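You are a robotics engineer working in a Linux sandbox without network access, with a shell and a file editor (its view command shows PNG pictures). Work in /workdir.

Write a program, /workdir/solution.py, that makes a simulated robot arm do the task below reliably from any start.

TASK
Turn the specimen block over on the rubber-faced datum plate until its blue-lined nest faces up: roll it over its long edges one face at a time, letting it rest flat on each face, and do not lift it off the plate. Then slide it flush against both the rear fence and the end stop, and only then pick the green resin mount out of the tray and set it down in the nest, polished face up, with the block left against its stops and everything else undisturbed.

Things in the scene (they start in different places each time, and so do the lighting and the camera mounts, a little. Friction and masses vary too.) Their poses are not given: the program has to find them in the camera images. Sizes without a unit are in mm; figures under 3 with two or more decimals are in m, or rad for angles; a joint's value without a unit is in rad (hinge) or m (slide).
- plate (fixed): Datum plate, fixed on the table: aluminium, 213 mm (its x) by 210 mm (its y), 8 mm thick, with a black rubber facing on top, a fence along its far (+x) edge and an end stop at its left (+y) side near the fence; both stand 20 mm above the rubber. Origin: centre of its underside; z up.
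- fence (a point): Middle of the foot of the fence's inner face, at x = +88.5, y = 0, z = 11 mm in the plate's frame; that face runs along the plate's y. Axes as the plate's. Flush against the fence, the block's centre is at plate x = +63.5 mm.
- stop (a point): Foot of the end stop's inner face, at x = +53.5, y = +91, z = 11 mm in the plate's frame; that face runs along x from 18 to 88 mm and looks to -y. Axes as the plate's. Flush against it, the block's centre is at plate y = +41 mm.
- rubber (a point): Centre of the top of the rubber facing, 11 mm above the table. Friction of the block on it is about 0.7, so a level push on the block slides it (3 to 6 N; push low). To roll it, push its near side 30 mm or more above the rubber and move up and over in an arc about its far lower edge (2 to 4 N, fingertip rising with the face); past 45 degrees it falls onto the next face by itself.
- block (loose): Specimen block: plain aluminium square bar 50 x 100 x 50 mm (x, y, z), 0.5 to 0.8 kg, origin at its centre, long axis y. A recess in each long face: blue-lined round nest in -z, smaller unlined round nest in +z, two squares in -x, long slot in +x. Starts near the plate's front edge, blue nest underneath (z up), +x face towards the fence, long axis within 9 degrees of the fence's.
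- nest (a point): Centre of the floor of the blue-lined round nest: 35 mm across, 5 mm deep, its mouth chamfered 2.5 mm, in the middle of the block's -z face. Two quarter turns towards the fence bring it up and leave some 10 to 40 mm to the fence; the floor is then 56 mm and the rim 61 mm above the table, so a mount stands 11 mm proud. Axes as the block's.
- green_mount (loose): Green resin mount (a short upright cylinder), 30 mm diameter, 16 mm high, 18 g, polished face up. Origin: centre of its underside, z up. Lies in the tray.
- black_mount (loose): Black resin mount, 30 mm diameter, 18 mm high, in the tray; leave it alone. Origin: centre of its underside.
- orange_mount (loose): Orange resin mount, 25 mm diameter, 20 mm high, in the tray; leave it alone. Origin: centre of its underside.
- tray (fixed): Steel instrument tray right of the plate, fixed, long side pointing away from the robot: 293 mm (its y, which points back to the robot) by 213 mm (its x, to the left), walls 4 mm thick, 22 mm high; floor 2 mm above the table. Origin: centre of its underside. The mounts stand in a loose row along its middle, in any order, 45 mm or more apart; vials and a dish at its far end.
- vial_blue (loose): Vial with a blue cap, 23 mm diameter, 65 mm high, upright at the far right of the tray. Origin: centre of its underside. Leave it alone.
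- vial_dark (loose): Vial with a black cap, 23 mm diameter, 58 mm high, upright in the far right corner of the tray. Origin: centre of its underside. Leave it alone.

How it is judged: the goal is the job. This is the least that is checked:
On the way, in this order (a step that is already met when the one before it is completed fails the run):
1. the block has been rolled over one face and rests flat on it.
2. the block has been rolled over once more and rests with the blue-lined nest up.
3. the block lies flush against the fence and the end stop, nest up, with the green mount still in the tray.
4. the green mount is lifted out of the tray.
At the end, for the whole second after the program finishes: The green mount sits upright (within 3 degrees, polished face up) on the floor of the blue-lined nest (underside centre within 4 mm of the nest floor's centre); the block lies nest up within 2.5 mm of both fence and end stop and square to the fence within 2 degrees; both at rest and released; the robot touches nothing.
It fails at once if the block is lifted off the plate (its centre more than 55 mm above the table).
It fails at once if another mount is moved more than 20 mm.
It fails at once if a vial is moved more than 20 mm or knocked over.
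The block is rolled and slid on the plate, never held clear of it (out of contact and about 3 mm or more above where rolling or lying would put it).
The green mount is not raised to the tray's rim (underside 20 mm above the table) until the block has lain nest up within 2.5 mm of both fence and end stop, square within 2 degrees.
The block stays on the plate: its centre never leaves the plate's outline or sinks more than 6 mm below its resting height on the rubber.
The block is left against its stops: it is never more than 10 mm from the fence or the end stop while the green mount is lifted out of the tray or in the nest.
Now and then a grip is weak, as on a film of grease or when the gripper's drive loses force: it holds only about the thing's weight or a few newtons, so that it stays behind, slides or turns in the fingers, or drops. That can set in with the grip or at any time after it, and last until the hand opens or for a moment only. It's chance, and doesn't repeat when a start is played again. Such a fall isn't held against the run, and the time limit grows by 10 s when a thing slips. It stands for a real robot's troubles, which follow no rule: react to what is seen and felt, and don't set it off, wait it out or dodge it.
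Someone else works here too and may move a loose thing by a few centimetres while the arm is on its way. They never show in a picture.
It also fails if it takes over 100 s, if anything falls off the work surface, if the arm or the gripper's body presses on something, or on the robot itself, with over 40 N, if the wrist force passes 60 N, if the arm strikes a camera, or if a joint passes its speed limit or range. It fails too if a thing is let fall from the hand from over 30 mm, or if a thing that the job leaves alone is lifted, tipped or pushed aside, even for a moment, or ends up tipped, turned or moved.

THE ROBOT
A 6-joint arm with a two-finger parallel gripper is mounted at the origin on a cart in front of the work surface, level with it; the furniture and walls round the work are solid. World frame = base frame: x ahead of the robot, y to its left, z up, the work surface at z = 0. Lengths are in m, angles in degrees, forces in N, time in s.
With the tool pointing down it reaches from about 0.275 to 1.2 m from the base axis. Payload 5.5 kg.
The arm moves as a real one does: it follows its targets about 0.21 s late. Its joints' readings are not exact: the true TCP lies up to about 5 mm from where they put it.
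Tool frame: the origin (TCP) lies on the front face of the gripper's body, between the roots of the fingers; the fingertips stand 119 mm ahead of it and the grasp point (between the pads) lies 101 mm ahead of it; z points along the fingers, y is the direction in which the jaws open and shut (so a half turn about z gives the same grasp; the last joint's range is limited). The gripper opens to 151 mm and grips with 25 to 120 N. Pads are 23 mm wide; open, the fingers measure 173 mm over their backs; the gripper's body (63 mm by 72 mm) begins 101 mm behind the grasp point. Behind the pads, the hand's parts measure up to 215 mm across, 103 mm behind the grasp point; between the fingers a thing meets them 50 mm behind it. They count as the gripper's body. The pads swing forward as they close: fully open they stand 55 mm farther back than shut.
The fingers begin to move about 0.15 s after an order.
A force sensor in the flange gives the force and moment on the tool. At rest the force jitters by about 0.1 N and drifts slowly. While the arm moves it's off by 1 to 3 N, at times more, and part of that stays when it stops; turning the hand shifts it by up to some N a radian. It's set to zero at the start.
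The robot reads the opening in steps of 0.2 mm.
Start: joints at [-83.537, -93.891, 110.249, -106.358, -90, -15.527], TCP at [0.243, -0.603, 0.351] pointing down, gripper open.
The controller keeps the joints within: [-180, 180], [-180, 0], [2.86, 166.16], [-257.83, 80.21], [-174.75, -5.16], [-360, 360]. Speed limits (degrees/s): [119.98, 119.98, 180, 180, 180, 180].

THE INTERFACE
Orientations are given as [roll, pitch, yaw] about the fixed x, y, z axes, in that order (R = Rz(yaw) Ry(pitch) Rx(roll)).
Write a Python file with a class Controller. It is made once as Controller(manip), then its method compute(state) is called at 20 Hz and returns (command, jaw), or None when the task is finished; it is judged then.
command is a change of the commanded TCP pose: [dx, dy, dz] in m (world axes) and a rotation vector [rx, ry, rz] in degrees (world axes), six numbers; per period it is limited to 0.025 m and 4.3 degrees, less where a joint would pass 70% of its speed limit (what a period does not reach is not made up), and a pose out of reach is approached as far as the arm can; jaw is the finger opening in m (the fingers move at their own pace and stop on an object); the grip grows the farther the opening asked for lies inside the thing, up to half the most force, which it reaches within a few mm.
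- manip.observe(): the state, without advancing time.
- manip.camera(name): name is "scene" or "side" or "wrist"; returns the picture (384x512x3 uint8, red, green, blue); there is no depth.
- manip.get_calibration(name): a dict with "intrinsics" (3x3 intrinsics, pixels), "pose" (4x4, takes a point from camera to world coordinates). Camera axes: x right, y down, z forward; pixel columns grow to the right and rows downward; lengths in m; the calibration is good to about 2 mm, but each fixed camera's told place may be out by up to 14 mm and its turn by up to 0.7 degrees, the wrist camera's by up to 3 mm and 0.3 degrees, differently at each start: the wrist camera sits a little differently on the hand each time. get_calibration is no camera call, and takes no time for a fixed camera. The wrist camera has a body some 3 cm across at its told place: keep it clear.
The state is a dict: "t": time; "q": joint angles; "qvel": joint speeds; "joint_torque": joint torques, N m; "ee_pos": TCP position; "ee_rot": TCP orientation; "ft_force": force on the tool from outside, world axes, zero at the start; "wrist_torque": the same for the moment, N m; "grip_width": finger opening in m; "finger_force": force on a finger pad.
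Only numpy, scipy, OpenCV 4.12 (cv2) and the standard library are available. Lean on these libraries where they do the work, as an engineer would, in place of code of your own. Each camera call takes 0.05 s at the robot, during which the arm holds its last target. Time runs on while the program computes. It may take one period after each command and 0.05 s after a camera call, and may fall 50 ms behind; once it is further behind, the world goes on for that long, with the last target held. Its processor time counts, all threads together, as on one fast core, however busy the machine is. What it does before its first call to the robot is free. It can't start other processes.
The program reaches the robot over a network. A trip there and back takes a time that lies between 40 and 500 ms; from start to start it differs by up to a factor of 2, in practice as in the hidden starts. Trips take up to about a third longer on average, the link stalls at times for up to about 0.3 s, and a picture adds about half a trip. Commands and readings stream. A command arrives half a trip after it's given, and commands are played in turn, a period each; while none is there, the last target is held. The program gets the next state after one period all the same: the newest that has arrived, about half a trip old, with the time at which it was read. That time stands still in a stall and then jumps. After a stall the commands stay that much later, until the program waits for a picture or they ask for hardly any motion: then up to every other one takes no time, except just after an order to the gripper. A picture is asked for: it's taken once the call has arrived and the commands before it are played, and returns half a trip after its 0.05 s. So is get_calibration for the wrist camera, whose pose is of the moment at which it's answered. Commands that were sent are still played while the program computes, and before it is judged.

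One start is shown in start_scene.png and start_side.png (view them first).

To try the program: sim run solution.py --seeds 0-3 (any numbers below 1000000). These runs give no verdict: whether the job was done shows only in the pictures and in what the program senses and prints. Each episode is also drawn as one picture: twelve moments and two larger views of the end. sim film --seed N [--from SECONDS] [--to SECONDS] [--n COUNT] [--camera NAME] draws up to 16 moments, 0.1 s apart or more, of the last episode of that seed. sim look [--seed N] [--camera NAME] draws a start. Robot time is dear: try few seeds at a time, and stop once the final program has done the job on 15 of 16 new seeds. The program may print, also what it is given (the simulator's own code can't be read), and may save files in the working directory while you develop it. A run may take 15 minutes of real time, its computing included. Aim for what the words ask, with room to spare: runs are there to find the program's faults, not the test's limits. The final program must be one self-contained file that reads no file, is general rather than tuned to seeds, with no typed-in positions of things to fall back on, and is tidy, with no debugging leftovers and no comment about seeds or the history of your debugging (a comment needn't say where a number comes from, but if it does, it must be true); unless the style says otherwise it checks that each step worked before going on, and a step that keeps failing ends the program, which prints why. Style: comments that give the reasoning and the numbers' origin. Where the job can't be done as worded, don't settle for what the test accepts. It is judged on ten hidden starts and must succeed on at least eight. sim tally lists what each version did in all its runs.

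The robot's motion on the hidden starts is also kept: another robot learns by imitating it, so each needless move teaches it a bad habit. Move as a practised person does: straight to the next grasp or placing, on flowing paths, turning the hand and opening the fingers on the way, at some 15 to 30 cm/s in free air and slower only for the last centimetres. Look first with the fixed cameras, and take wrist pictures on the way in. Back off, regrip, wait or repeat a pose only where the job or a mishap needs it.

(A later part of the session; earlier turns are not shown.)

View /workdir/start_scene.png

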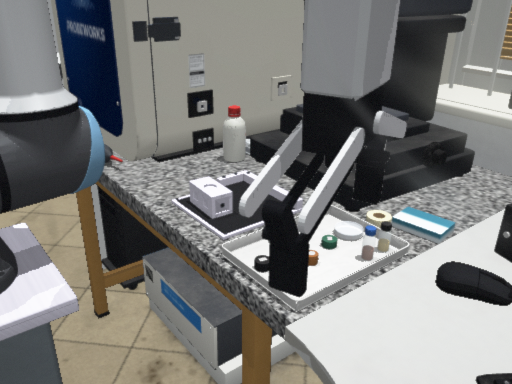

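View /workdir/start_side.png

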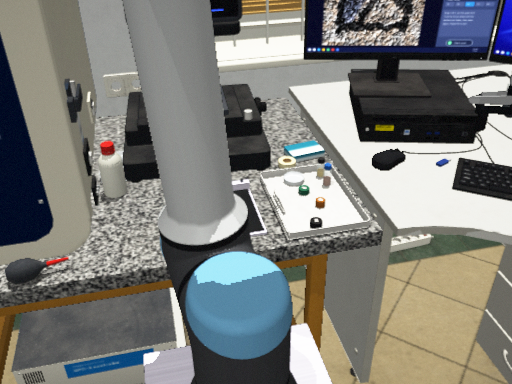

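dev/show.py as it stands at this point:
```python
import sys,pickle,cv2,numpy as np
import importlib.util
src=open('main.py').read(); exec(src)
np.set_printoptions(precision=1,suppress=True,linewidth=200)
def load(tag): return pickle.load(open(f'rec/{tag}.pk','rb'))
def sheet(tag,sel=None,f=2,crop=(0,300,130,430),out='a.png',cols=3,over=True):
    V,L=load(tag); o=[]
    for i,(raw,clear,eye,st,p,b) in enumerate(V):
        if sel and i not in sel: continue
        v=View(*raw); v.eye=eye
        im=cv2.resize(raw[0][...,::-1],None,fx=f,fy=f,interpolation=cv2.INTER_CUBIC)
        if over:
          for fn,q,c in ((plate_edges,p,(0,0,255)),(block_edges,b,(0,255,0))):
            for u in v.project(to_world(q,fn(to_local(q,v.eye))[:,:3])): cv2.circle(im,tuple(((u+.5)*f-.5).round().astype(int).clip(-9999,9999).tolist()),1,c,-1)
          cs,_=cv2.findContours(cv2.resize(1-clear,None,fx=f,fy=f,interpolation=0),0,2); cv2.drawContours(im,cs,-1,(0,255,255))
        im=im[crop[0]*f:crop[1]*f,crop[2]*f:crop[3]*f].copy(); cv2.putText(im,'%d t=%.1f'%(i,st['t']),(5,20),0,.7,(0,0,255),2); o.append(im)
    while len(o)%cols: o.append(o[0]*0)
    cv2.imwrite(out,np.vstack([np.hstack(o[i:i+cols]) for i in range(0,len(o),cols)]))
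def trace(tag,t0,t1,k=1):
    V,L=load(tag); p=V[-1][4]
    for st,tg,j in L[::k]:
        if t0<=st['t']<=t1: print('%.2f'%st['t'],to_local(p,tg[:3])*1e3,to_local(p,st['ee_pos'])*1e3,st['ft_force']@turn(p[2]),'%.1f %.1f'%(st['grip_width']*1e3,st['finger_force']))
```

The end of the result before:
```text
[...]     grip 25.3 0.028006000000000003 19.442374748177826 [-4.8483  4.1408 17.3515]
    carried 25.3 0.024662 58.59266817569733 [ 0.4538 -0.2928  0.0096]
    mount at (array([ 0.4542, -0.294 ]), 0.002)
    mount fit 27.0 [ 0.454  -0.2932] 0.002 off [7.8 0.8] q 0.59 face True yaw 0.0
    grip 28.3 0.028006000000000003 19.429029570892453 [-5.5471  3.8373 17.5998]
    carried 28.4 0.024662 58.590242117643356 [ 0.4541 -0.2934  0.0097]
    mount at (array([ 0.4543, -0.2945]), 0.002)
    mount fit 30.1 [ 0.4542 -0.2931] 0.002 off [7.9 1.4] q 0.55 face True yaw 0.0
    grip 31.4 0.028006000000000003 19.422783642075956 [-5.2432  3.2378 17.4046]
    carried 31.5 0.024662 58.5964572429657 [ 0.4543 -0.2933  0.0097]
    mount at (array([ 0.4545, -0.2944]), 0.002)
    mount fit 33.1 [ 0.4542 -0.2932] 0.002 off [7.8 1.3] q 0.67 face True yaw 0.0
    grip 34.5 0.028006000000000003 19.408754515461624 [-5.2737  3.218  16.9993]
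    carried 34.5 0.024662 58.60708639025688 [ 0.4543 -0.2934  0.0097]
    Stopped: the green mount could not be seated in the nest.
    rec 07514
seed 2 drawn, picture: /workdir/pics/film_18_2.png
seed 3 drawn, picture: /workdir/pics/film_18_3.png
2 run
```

```bash
cd /workdir/dev; python3 -c "
from show import *
sheet('07514',[4,5,6,7,8,9],f=2,crop=(0,300,80,380)); trace('07514',9.6,15.2,1);trace('07514',19.5,21.2);trace('07514',24.5,26.3)"
```

View /workdir/dev/a.png

```text
9.62 [-15.6 -12.7 160.6] [-15.6 -12.7 183.6] [-1.3  0.4  0.4] 64.0 0.0
9.68 [-15.6 -12.7 155.1] [-15.6 -12.7 182.2] [-1.4 -0.4  0.6] 64.0 0.0
9.72 [-15.6 -12.7 149.8] [-15.5 -12.7 179.7] [-1.4 -0.   0.7] 64.0 0.0
9.78 [-15.3 -12.7 145.1] [-15.5 -12.7 176.3] [-1.6  0.3  0.7] 64.0 0.0
9.82 [-14.5 -12.8 141.8] [-15.5 -12.7 172.3] [-1.5  0.   0.2] 64.0 0.0
9.88 [-13.1 -13.  139.9] [-15.4 -12.8 167.7] [-1.6 -0.1  0.2] 64.0 0.0
9.93 [-11.3 -13.2 139.3] [-15.4 -12.7 162.9] [-0.9 -0.   0.4] 64.0 0.0
9.97 [ -9.2 -13.4 139.3] [-15.4 -12.7 157.9] [-1.6  0.1 -1. ] 64.0 0.0
10.03 [ -7.2 -13.6 139.4] [-15.2 -12.7 153.2] [-1.8  0.7 -0.9] 64.0 0.0
10.07 [ -5.1 -13.9 139.5] [-14.8 -12.8 149.1] [-1.2  0.9 -1.1] 64.0 0.0
10.12 [ -3.  -14.1 139.6] [-14.1 -12.8 145.9] [-1.9  0.6 -0.8] 64.0 0.0
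10.18 [ -0.9 -14.3 139.7] [-13.  -12.9 143.5] [-2.   0.2 -0.6] 64.0 0.0
10.22 [  1.2 -14.6 139.8] [-11.5 -13.1 142. ] [-1.4  0.1 -0.3] 64.0 0.0
10.28 [  3.3 -14.8 139.9] [ -9.8 -13.3 141.1] [-1.4 -0.2 -0.5] 64.0 0.0
10.32 [  5.3 -15.  140. ] [ -8.  -13.5 140.5] [-2.4  0.  -0.7] 64.0 0.0
10.38 [  7.4 -15.3 140.2] [ -6.3 -13.8 140.1] [-8.8 -0.7  3.6] 64.0 3.2
10.43 [  9.5 -15.5 140.3] [ -4.5 -14.  139.8] [-12.8  -0.2   6.9] 64.0 5.0
10.47 [ 11.6 -15.8 140.4] [ -2.6 -14.2 139.7] [-12.3   0.    6.8] 64.0 5.0
10.53 [ 13.7 -16.  140.5] [ -0.6 -14.4 139.7] [-11.7   0.6   6.6] 64.0 4.8
10.57 [ 15.8 -16.2 140.6] [  1.5 -14.6 139.7] [-9.1  0.5  2.8] 64.0 3.6
10.62 [ 17.8 -16.5 140.7] [  3.6 -14.8 139.8] [-7.1 -0.2 -0.5] 64.0 2.6
10.68 [ 19.8 -16.7 140.8] [  5.7 -15.  139.8] [-6.2 -0.  -1.7] 64.0 2.0
10.72 [ 21.5 -16.9 140.9] [  7.8 -15.3 139.9] [-4.9  0.  -2.6] 64.0 1.9
10.78 [ 22.7 -17.  140.9] [  9.9 -15.5 139.9] [-5.8  0.3 -2.5] 64.0 1.8
10.82 [ 23.3 -17.1 141. ] [ 11.9 -15.7 140. ] [-5.9  0.5 -1.7] 64.0 1.8
10.88 [ 23.5 -17.1 141. ] [ 14.  -16.  140.1] [-5.2 -0.1 -2.2] 64.0 1.7
10.93 [ 23.5 -17.1 141. ] [ 16.  -16.2 140.2] [-5.5  0.3 -1.8] 64.0 1.7
10.97 [ 23.5 -17.1 141. ] [ 17.8 -16.4 140.3] [-4.6 -0.1 -2.4] 64.0 1.7
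11.03 [ 23.5 -17.1 141. ] [ 19.4 -16.6 140.4] [-5.  -0.  -2.1] 64.0 1.7
11.07 [ 23.8 -17.1 141. ] [ 20.6 -16.7 140.5] [-4.9  0.2 -2.6] 64.0 1.7
11.12 [ 24.2 -17.1 141. ] [ 21.4 -16.8 140.5] [-4.7  0.4 -2.4] 64.0 1.7
11.18 [ 24.7 -17.1 141. ] [ 22.  -16.9 140.5] [-5.2  0.  -2.4] 64.0 1.7
11.22 [ 25.1 -17.1 141. ] [ 22.4 -16.9 140.5] [-5.3  0.2 -2. ] 64.0 1.7
11.28 [ 25.6 -17.1 141. ] [ 22.7 -16.9 140.5] [-5.4 -0.  -2.3] 64.0 1.7
11.32 [ 26.1 -17.1 141. ] [ 22.9 -16.9 140.5] [-5.5 -0.2 -2.7] 64.0 1.7
11.38 [ 26.4 -17.1 141. ] [ 23.2 -17.  140.5] [-5.4  0.3 -2.3] 64.0 1.7
11.43 [ 26.8 -17.1 141. ] [ 23.6 -17.  140.5] [-5.6  0.1 -2.5] 64.0 1.7
11.47 [ 27.2 -17.1 141. ] [ 24.  -17.  140.5] [-5.6  0.4 -2.6] 64.0 1.7
11.53 [ 27.6 -17.1 141. ] [ 24.4 -17.  140.5] [-5.3  0.2 -2.5] 64.0 1.7
11.57 [ 28.  -17.1 141. ] [ 24.8 -17.  140.5] [-5.8  0.4 -2.3] 64.0 1.7
11.62 [ 28.4 -17.1 141. ] [ 25.2 -17.  140.5] [-5.5  0.5 -2.5] 64.0 1.7
11.68 [ 28.9 -17.1 141. ] [ 25.7 -17.  140.5] [-5.6 -0.1 -2.3] 64.0 1.7
11.72 [ 29.3 -17.1 141. ] [ 26.1 -17.  140.5] [-5.4  0.2 -1.9] 64.0 1.7
11.78 [ 29.6 -17.2 141. ] [ 26.5 -17.  140.5] [-7.9  0.1 -1.4] 64.0 3.1
11.82 [ 29.8 -17.2 141. ] [ 26.6 -17.  140.4] [-10.6  -0.6  -1.4] 64.0 4.4
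11.88 [ 29.5 -17.2 141. ] [ 26.7 -16.9 140.2] [-14.4  -1.1   0.6] 64.0 6.2
11.93 [ 28.3 -17.4 140.9] [ 26.9 -16.9 140. ] [-19.9  -0.9   5.5] 64.0 9.1
11.97 [ 25.8 -18.  140.7] [ 27.  -16.9 140. ] [-27.2  -0.2  13.5] 64.0 12.7
12.03 [ 22.6 -19.5 140.5] [ 27.1 -16.9 139.9] [-33.1   0.3  19.8] 64.0 15.5
12.07 [ 19.7 -22.3 140.5] [ 27.1 -16.9 139.9] [-34.5   0.5  21.7] 64.0 16.4
12.12 [ 18.1 -26.4 140.7] [ 27.  -17.  139.9] [-25.4   2.3   9.8] 61.7 11.8
12.18 [ 17.5 -31.4 141.1] [ 26.7 -17.  139.9] [-13.4   2.4   3. ] 53.9 6.1
12.22 [ 17.4 -36.8 141.6] [ 26.2 -17.5 140.1] [-2.1  0.9 -0.4] 45.8 0.2
12.28 [ 17.4 -42.3 142.2] [ 25.1 -18.7 140.6] [-1.1  0.8  0.1] 37.6 0.0
12.32 [ 17.3 -47.7 142.7] [ 23.3 -20.5 140.6] [-1.2  0.9 -0.5] 29.7 0.0
12.38 [ 17.3 -53.2 143.2] [ 21.6 -23.1 140.7] [-2.2  1.2 -0.3] 21.7 0.0
12.43 [ 17.3 -58.7 143.7] [ 20.2 -26.5 140.9] [-1.7  0.5 -0.7] 13.8 0.0
12.47 [ 17.2 -64.2 144.2] [ 19.2 -30.5 141.2] [-2.2  0.4 -0.6] 5.6 0.0
12.53 [ 17.2 -69.6 144.7] [ 18.6 -35.1 141.6] [-2.   0.5  0. ] 0.2 0.0
12.57 [ 17.2 -75.1 145.2] [ 18.2 -40.  142. ] [-1.3  0.8 -0.4] 0.0 0.0
12.62 [ 17.4 -80.4 145.7] [ 17.9 -45.1 142.5] [-1.8 -0.3 -0.5] 0.0 0.0
12.68 [ 18.4 -84.8 146.2] [ 17.7 -50.3 142.9] [-1.4  0.8 -0.3] 0.0 0.0
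12.72 [ 20.7 -87.9 146.5] [ 17.6 -55.7 143.4] [-1.2  1.2 -0.2] 0.0 0.0
12.78 [ 24.6 -89.5 146.6] [ 17.5 -61.1 143.9] [-1.4  0.4 -0.4] 0.0 0.0
12.82 [ 29.6 -90.1 146.6] [ 17.5 -66.4 144.4] [-1.7  0.1 -0.7] -0.0 0.0
12.88 [ 35.  -90.2 146.7] [ 17.7 -71.6 144.9] [-2.   0.1 -0.6] 0.0 0.0
12.93 [ 40.5 -90.2 146.7] [ 18.3 -76.4 145.4] [-1.6 -0.1 -1.1] 0.0 0.0
12.97 [ 46.  -90.2 146.7] [ 19.7 -80.4 145.8] [-1.9  0.1 -0.6] 0.0 0.0
13.03 [ 51.  -90.  146.7] [ 22.  -83.6 146.1] [-1.8 -0.2  0. ] 0.0 0.0
13.07 [ 54.9 -89.1 146.7] [ 25.2 -85.9 146.2] [-2.5 -0.9 -0.4] 0.0 0.0
13.12 [ 57.3 -87.5 146.7] [ 29.1 -87.4 146.4] [-2.8 -0.8  0.2] 0.0 0.0
13.18 [ 58.4 -85.  146.7] [ 33.5 -88.5 146.6] [-1.6 -0.  -0.5] 0.0 0.0
13.22 [ 58.6 -82.2 146.7] [ 38.3 -89.1 146.7] [-2.4 -0.2 -0.1] 0.0 0.0
13.28 [ 58.6 -79.2 146.7] [ 43.  -89.4 146.7] [-2.2 -1.4 -0.4] 0.0 0.0
13.32 [ 58.7 -76.2 146.7] [ 47.2 -89.1 146.8] [-1.6 -0.1  0.2] 0.0 0.0
13.38 [ 58.7 -73.2 146.7] [ 50.8 -88.3 146.8] [-0.3 -0.7  0.5] 0.0 0.0
13.43 [ 58.7 -70.2 146.7] [ 53.4 -86.9 146.7] [-1.8 -0.5  0.3] 0.0 0.0
13.47 [ 58.7 -67.2 146.7] [ 55.3 -85.  146.7] [-1.2 -0.5 -0.2] 0.0 0.0
13.53 [ 58.7 -64.2 146.7] [ 56.5 -82.7 146.7] [-1.1 -0.4 -1. ] 0.0 0.0
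13.57 [ 58.8 -61.2 146.7] [ 57.3 -80.2 146.7] [-1.9 -0.1 -1.3] 0.0 0.0
13.62 [ 58.8 -58.2 146.7] [ 57.8 -77.7 146.7] [-4.7 -8.  -0.3] -0.0 2.8
13.68 [ 58.8 -55.2 146.7] [ 58.  -75.1 146.7] [-6.6 -8.8  0.7] -0.0 4.0
13.72 [ 58.8 -52.2 146.7] [ 58.2 -72.4 146.7] [-8.2 -9.9  1.2] -0.0 4.8
13.78 [ 58.8 -49.2 146.7] [ 58.3 -69.5 146.7] [ -8.8 -11.1   2.7] -0.0 5.2
13.82 [ 58.8 -46.2 146.7] [ 58.4 -66.6 146.7] [ -8.6 -12.    2.7] -0.0 5.5
13.88 [ 58.9 -43.2 146.7] [ 58.4 -63.7 146.8] [ -9.6 -12.    2.3] -0.0 5.7
13.93 [ 58.9 -40.2 146.7] [ 58.5 -60.8 146.8] [ -9.2 -11.3   2.5] -0.0 5.8
13.97 [ 58.9 -37.2 146.7] [ 58.5 -57.8 146.8] [-10.  -11.3   2.3] -0.0 5.9
14.03 [ 58.9 -34.2 146.7] [ 58.5 -54.8 146.8] [-10.4 -11.6   3.1] -0.0 5.9
14.07 [ 58.9 -31.2 146.7] [ 58.5 -51.8 146.8] [-10.6 -11.5   3.1] -0.0 6.0
14.12 [ 59.  -28.3 146.7] [ 58.6 -48.8 146.8] [-10.2 -11.4   2.9] -0.0 6.0
14.18 [ 59.  -25.9 146.7] [ 58.6 -45.8 146.8] [ -9.3 -12.    3.1] -0.0 6.0
14.22 [ 59.  -24.3 146.7] [ 58.6 -42.8 146.8] [ -9.3 -12.4   3.1] -0.0 6.0
14.28 [ 59.  -23.5 146.7] [ 58.6 -39.8 146.7] [ -9.6 -11.5   2.6] -0.0 6.0
14.32 [ 59.  -23.3 146.7] [ 58.6 -36.8 146.7] [ -9.5 -11.6   2.8] -0.0 5.9
14.38 [ 59.  -23.3 146.7] [ 58.7 -34.  146.7] [ -9.3 -11.2   3.1] -0.0 5.9
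14.43 [ 59.  -23.4 146.7] [ 58.7 -31.4 146.7] [ -8.9 -11.2   2.9] -0.0 5.8
14.47 [ 59.  -24.1 146.7] [ 58.7 -29.2 146.7] [ -9.2 -11.    2.7] -0.0 5.7
14.53 [ 59.  -25.6 147.1] [ 58.7 -27.5 146.7] [ -8.9 -10.2   2.3] -0.0 5.6
14.57 [ 59.  -27.8 148.9] [ 58.7 -26.3 146.7] [ -9.4 -10.8   2.6] -0.0 5.6
14.62 [ 58.9 -30.4 152.8] [ 58.7 -25.5 146.7] [ -9.2 -10.9   2.5] -0.0 5.6
14.68 [ 58.9 -33.1 158.8] [ 58.7 -25.1 146.7] [ -9.5 -10.7   2.3] -0.0 5.5
14.72 [ 58.9 -35.8 166.2] [ 58.6 -25.3 146.8] [-8.4 -9.   0.8] -0.0 4.4
14.78 [ 58.9 -38.4 174. ] [ 58.7 -25.6 147.1] [-2.2 -1.5 -1. ] -0.0 0.8
14.82 [ 58.9 -40.9 181.5] [ 58.8 -26.4 148.2] [-1.7  0.7 -1.1] -0.0 0.0
14.88 [ 58.9 -42.9 187.7] [ 58.8 -28.  150.4] [-1.9  0.5 -1.5] -0.0 0.0
14.93 [ 58.9 -44.3 191.9] [ 58.8 -30.  154. ] [-2.1  0.1 -1.7] -0.0 0.0
14.97 [ 58.9 -45.  194. ] [ 58.8 -32.2 158.9] [-2.1  0.6 -1.2] 0.0 0.0
15.03 [ 58.9 -45.2 194.6] [ 58.9 -34.6 164.7] [-2.3 -0.4 -1.6] 0.0 0.0
15.07 [ 58.9 -45.3 194.7] [ 59. -37. 171.] [-1.9 -0.9 -0.3] 0.0 0.0
15.12 [ 58.9 -45.3 194.7] [ 59.1 -39.2 177. ] [-1.1 -0.2  0.4] 0.0 0.0
15.18 [ 58.9 -45.3 194.7] [ 59.2 -41.1 182.3] [-1.1  0.1  1.2] 0.0 0.0
19.51 [ 59.5 -23.3 149.3] [ 52.  -34.4 149.5] [-0.6 -1.1 -0.9] 0.0 0.0
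19.56 [ 59.5 -23.  149.3] [ 54.5 -32.9 149.4] [-0.5  0.  -0.3] 0.0 0.0
19.61 [ 59.5 -23.  149.3] [ 56.3 -31.1 149.4] [-1.5  0.1 -0.1] 0.0 0.0
19.66 [ 59.5 -23.  149.3] [ 57.4 -29.2 149.4] [-1.4  0.1  0.1] 0.0 0.0
19.71 [ 59.5 -23.  149.3] [ 58.2 -27.4 149.3] [-1.3  0.2 -0.4] -0.0 0.0
19.76 [ 59.5 -22.8 149.3] [ 58.7 -26.  149.3] [-1.  -0.  -0.4] 0.0 0.0
19.81 [ 59.5 -22.3 149.3] [ 59.  -24.9 149.3] [-1.1 -0.1 -0.1] 0.0 0.0
19.86 [ 59.5 -21.9 149.3] [ 59.1 -24.3 149.3] [-2.3 -2.8 -0.7] -0.0 1.3
19.91 [ 59.5 -21.4 149.3] [ 59.2 -24.  149.3] [-3.5 -5.4 -0.6] -0.0 2.4
19.96 [ 59.5 -20.9 149.3] [ 59.2 -23.8 149.3] [-4.1 -5.8 -0.2] -0.0 2.5
20.01 [ 59.5 -20.5 149.3] [ 59.3 -23.5 149.3] [-4.2 -5.7 -0. ] -0.0 2.7
20.06 [ 59.5 -20.  149.3] [ 59.3 -23.2 149.3] [-4.7 -5.9  0. ] -0.0 2.8
20.11 [ 59.5 -19.7 149.3] [ 59.3 -22.9 149.3] [-5.  -6.4 -0.4] -0.0 2.9
20.16 [ 59.5 -19.3 149.3] [ 59.3 -22.5 149.3] [-4.8 -6.6 -0.3] -0.0 2.9
20.21 [ 59.5 -18.9 149.3] [ 59.3 -22.1 149.3] [-5.  -6.6  0. ] -0.0 2.9
20.26 [ 59.5 -18.4 149.3] [ 59.3 -21.6 149.3] [-5.  -6.7 -0. ] -0.0 2.9
20.31 [ 59.5 -18.  149.3] [ 59.3 -21.2 149.3] [-5.3 -6.5  0. ] -0.0 2.9
20.36 [ 59.5 -17.6 149.3] [ 59.3 -20.8 149.3] [-5.  -6.3 -0.4] -0.0 2.9
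20.41 [ 59.5 -17.2 149.3] [ 59.3 -20.4 149.3] [-4.8 -6.1 -0.3] -0.0 3.2
20.46 [ 59.5 -17.3 149.3] [ 59.3 -20.1 149.4] [ -4.8 -10.9  -1.3] -0.0 4.7
20.51 [ 59.5 -18.  149.3] [ 59.3 -19.9 149.4] [ -6.1 -13.8  -0.3] -0.0 6.0
20.56 [ 59.5 -19.5 149.3] [ 59.3 -19.7 149.5] [ -6.5 -16.3  -0.9] -0.0 7.3
20.61 [ 59.5 -21.8 149.4] [ 59.4 -19.5 149.5] [ -6.6 -19.    0.1] -0.0 8.5
20.66 [ 59.5 -24.6 149.9] [ 59.4 -19.4 149.6] [ -7.7 -21.1  -0.4] -0.0 9.3
20.71 [ 59.5 -27.5 151.8] [ 59.4 -19.4 149.6] [ -7.2 -20.7  -0.3] -0.0 9.0
20.76 [ 59.5 -30.3 155.8] [ 59.4 -19.6 149.6] [ -7.2 -17.2   0.1] -0.0 7.7
20.81 [ 59.5 -33.  161.9] [ 59.4 -20.1 149.6] [-6.2 -9.4  1.3] -0.0 4.8
20.86 [ 59.5 -35.7 169.4] [ 59.3 -20.8 149.5] [-2.  -0.8 -0. ] -0.0 0.7
20.91 [ 59.5 -38.3 177.2] [ 59.4 -22.2 149.9] [-1.2  0.6 -1. ] -0.0 0.0
20.96 [ 59.5 -40.8 184.6] [ 59.3 -24.2 151. ] [-1.6  0.7 -1. ] -0.0 0.0
21.01 [ 59.5 -42.8 190.8] [ 59.3 -26.5 153.3] [-1.5  0.7 -1.7] -0.0 0.0
21.06 [ 59.5 -44.2 194.8] [ 59.3 -29.  157. ] [-2.   0.3 -2.2] -0.0 0.0
21.11 [ 59.5 -44.8 196.8] [ 59.4 -31.5 161.9] [-2.   0.6 -1.2] -0.0 0.0
21.16 [ 59.5 -45.  197.3] [ 59.5 -34.1 167.8] [-1.   0.2 -0.9] 0.0 0.0
24.52 [ -99.9 -252.6  133.5] [-100.6 -252.2  161.7] [-1.3  0.   0.4] 46.0 0.0
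24.57 [ -99.9 -252.6  131.4] [-100.3 -252.4  156.3] [-1.9  0.5  0.1] 46.0 0.0
24.62 [ -99.9 -252.6  130.1] [-100.2 -252.5  151.4] [-1.1  0.4  0.1] 46.0 0.0
24.67 [ -99.9 -252.6  129.6] [-100.1 -252.5  146.9] [-0.8 -0.3 -0.3] 46.0 0.0
24.72 [ -99.9 -252.6  129.5] [-100.  -252.6  142.9] [-1.  -0.1 -0.5] 46.0 0.0
24.77 [ -99.9 -252.6  129.5] [-100.  -252.6  139.4] [-1.1 -0.2 -0.7] 46.0 0.0
24.82 [ -99.9 -252.6  129.5] [-100.  -252.6  136.6] [-1.4  0.6 -0.5] 46.0 0.0
24.87 [ -99.9 -252.6  129.5] [-100.  -252.5  134.2] [-1.4  0.5 -0.4] 46.0 0.0
24.92 [ -99.9 -252.6  129.5] [-100.  -252.5  132.6] [-1.5  0.3 -0.4] 46.0 0.0
24.97 [ -99.9 -252.6  129.5] [-100.  -252.5  131.4] [-1.4  0.6 -0.4] 46.0 0.0
25.02 [ -99.9 -252.6  129.5] [-100.  -252.5  130.7] [-1.7  0.9 -0.2] 46.0 0.0
25.07 [ -99.9 -252.6  129.5] [-100.  -252.6  130.2] [-1.2  0.5 -0.1] 46.0 0.0
25.12 [ -99.9 -252.6  129.5] [ -99.9 -252.6  129.9] [-1.6  0.6 -0.4] 46.0 0.0
25.17 [ -99.9 -252.6  129.5] [ -99.9 -252.6  129.7] [-1.5  0.5 -0.2] 43.5 0.0
25.22 [ -99.9 -252.6  129.5] [ -99.9 -252.6  129.6] [-1.   0.4 -0.4] 35.7 0.0
25.27 [ -99.9 -252.6  129.6] [ -99.9 -252.6  129.6] [-4.7  4.3 17.4] 28.0 19.4
25.32 [ -99.9 -252.6  129.6] [ -99.8 -252.8  130.1] [-11.8  12.3  30.6] 24.7 58.6
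25.53 [ -99.9 -252.6  129.8] [ -99.8 -252.7  130.1] [-10.7  10.2  26. ] 24.7 59.0
25.58 [ -99.9 -252.6  130.4] [ -99.8 -252.7  130.1] [-10.7  10.3  25.7] 24.7 59.0
25.63 [ -99.9 -252.6  131.6] [ -99.8 -252.7  130.2] [-10.4   9.9  25.4] 24.7 59.1
25.68 [ -99.9 -252.6  133.5] [ -99.8 -252.7  130.2] [-10.3   9.7  24.8] 24.7 59.1
25.73 [ -99.9 -252.6  136.3] [ -99.8 -252.7  130.1] [-2.1  0.3 -0.5] 28.4 10.5
25.78 [ -99.9 -252.6  139.9] [ -99.9 -252.6  130. ] [-1.4  0.7 -0. ] 36.2 0.0
25.83 [ -99.9 -252.6  144.2] [ -99.9 -252.6  130.2] [-1.6  0.4 -0.1] 44.3 0.0
25.88 [ -99.9 -252.6  149.1] [-100.  -252.5  130.9] [-1.5  0.2 -0.1] 46.0 0.0
25.93 [ -99.9 -252.6  154.4] [-100.  -252.5  132.1] [-1.3  0.  -0.7] 46.0 0.0
25.98 [ -99.9 -252.6  159.8] [-100.  -252.5  133.9] [-1.4 -0.2 -2. ] 46.0 0.0
26.03 [-100.  -252.6  165.3] [-100.  -252.5  136.4] [-1.9 -0.  -1.1] 46.0 0.0
26.08 [-100.2 -252.6  170.5] [-100.  -252.5  139.5] [-2.3  0.9 -2. ] 46.0 0.0
26.13 [-100.8 -252.7  175.4] [-100.  -252.6  143.3] [-1.1  1.2 -0.7] 46.0 0.0
26.18 [-101.5 -252.8  179.7] [ -99.9 -252.6  147.6] [-0.9  0.6 -0.8] 46.0 0.0
26.23 [-102.6 -253.   183.3] [ -99.9 -252.6  152.3] [-1.3  0.8 -0.6] 46.0 0.0
26.28 [-103.7 -253.2  186. ] [-100.  -252.7  157.3] [-1.1  0.5 -0.8] 46.0 0.0
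```

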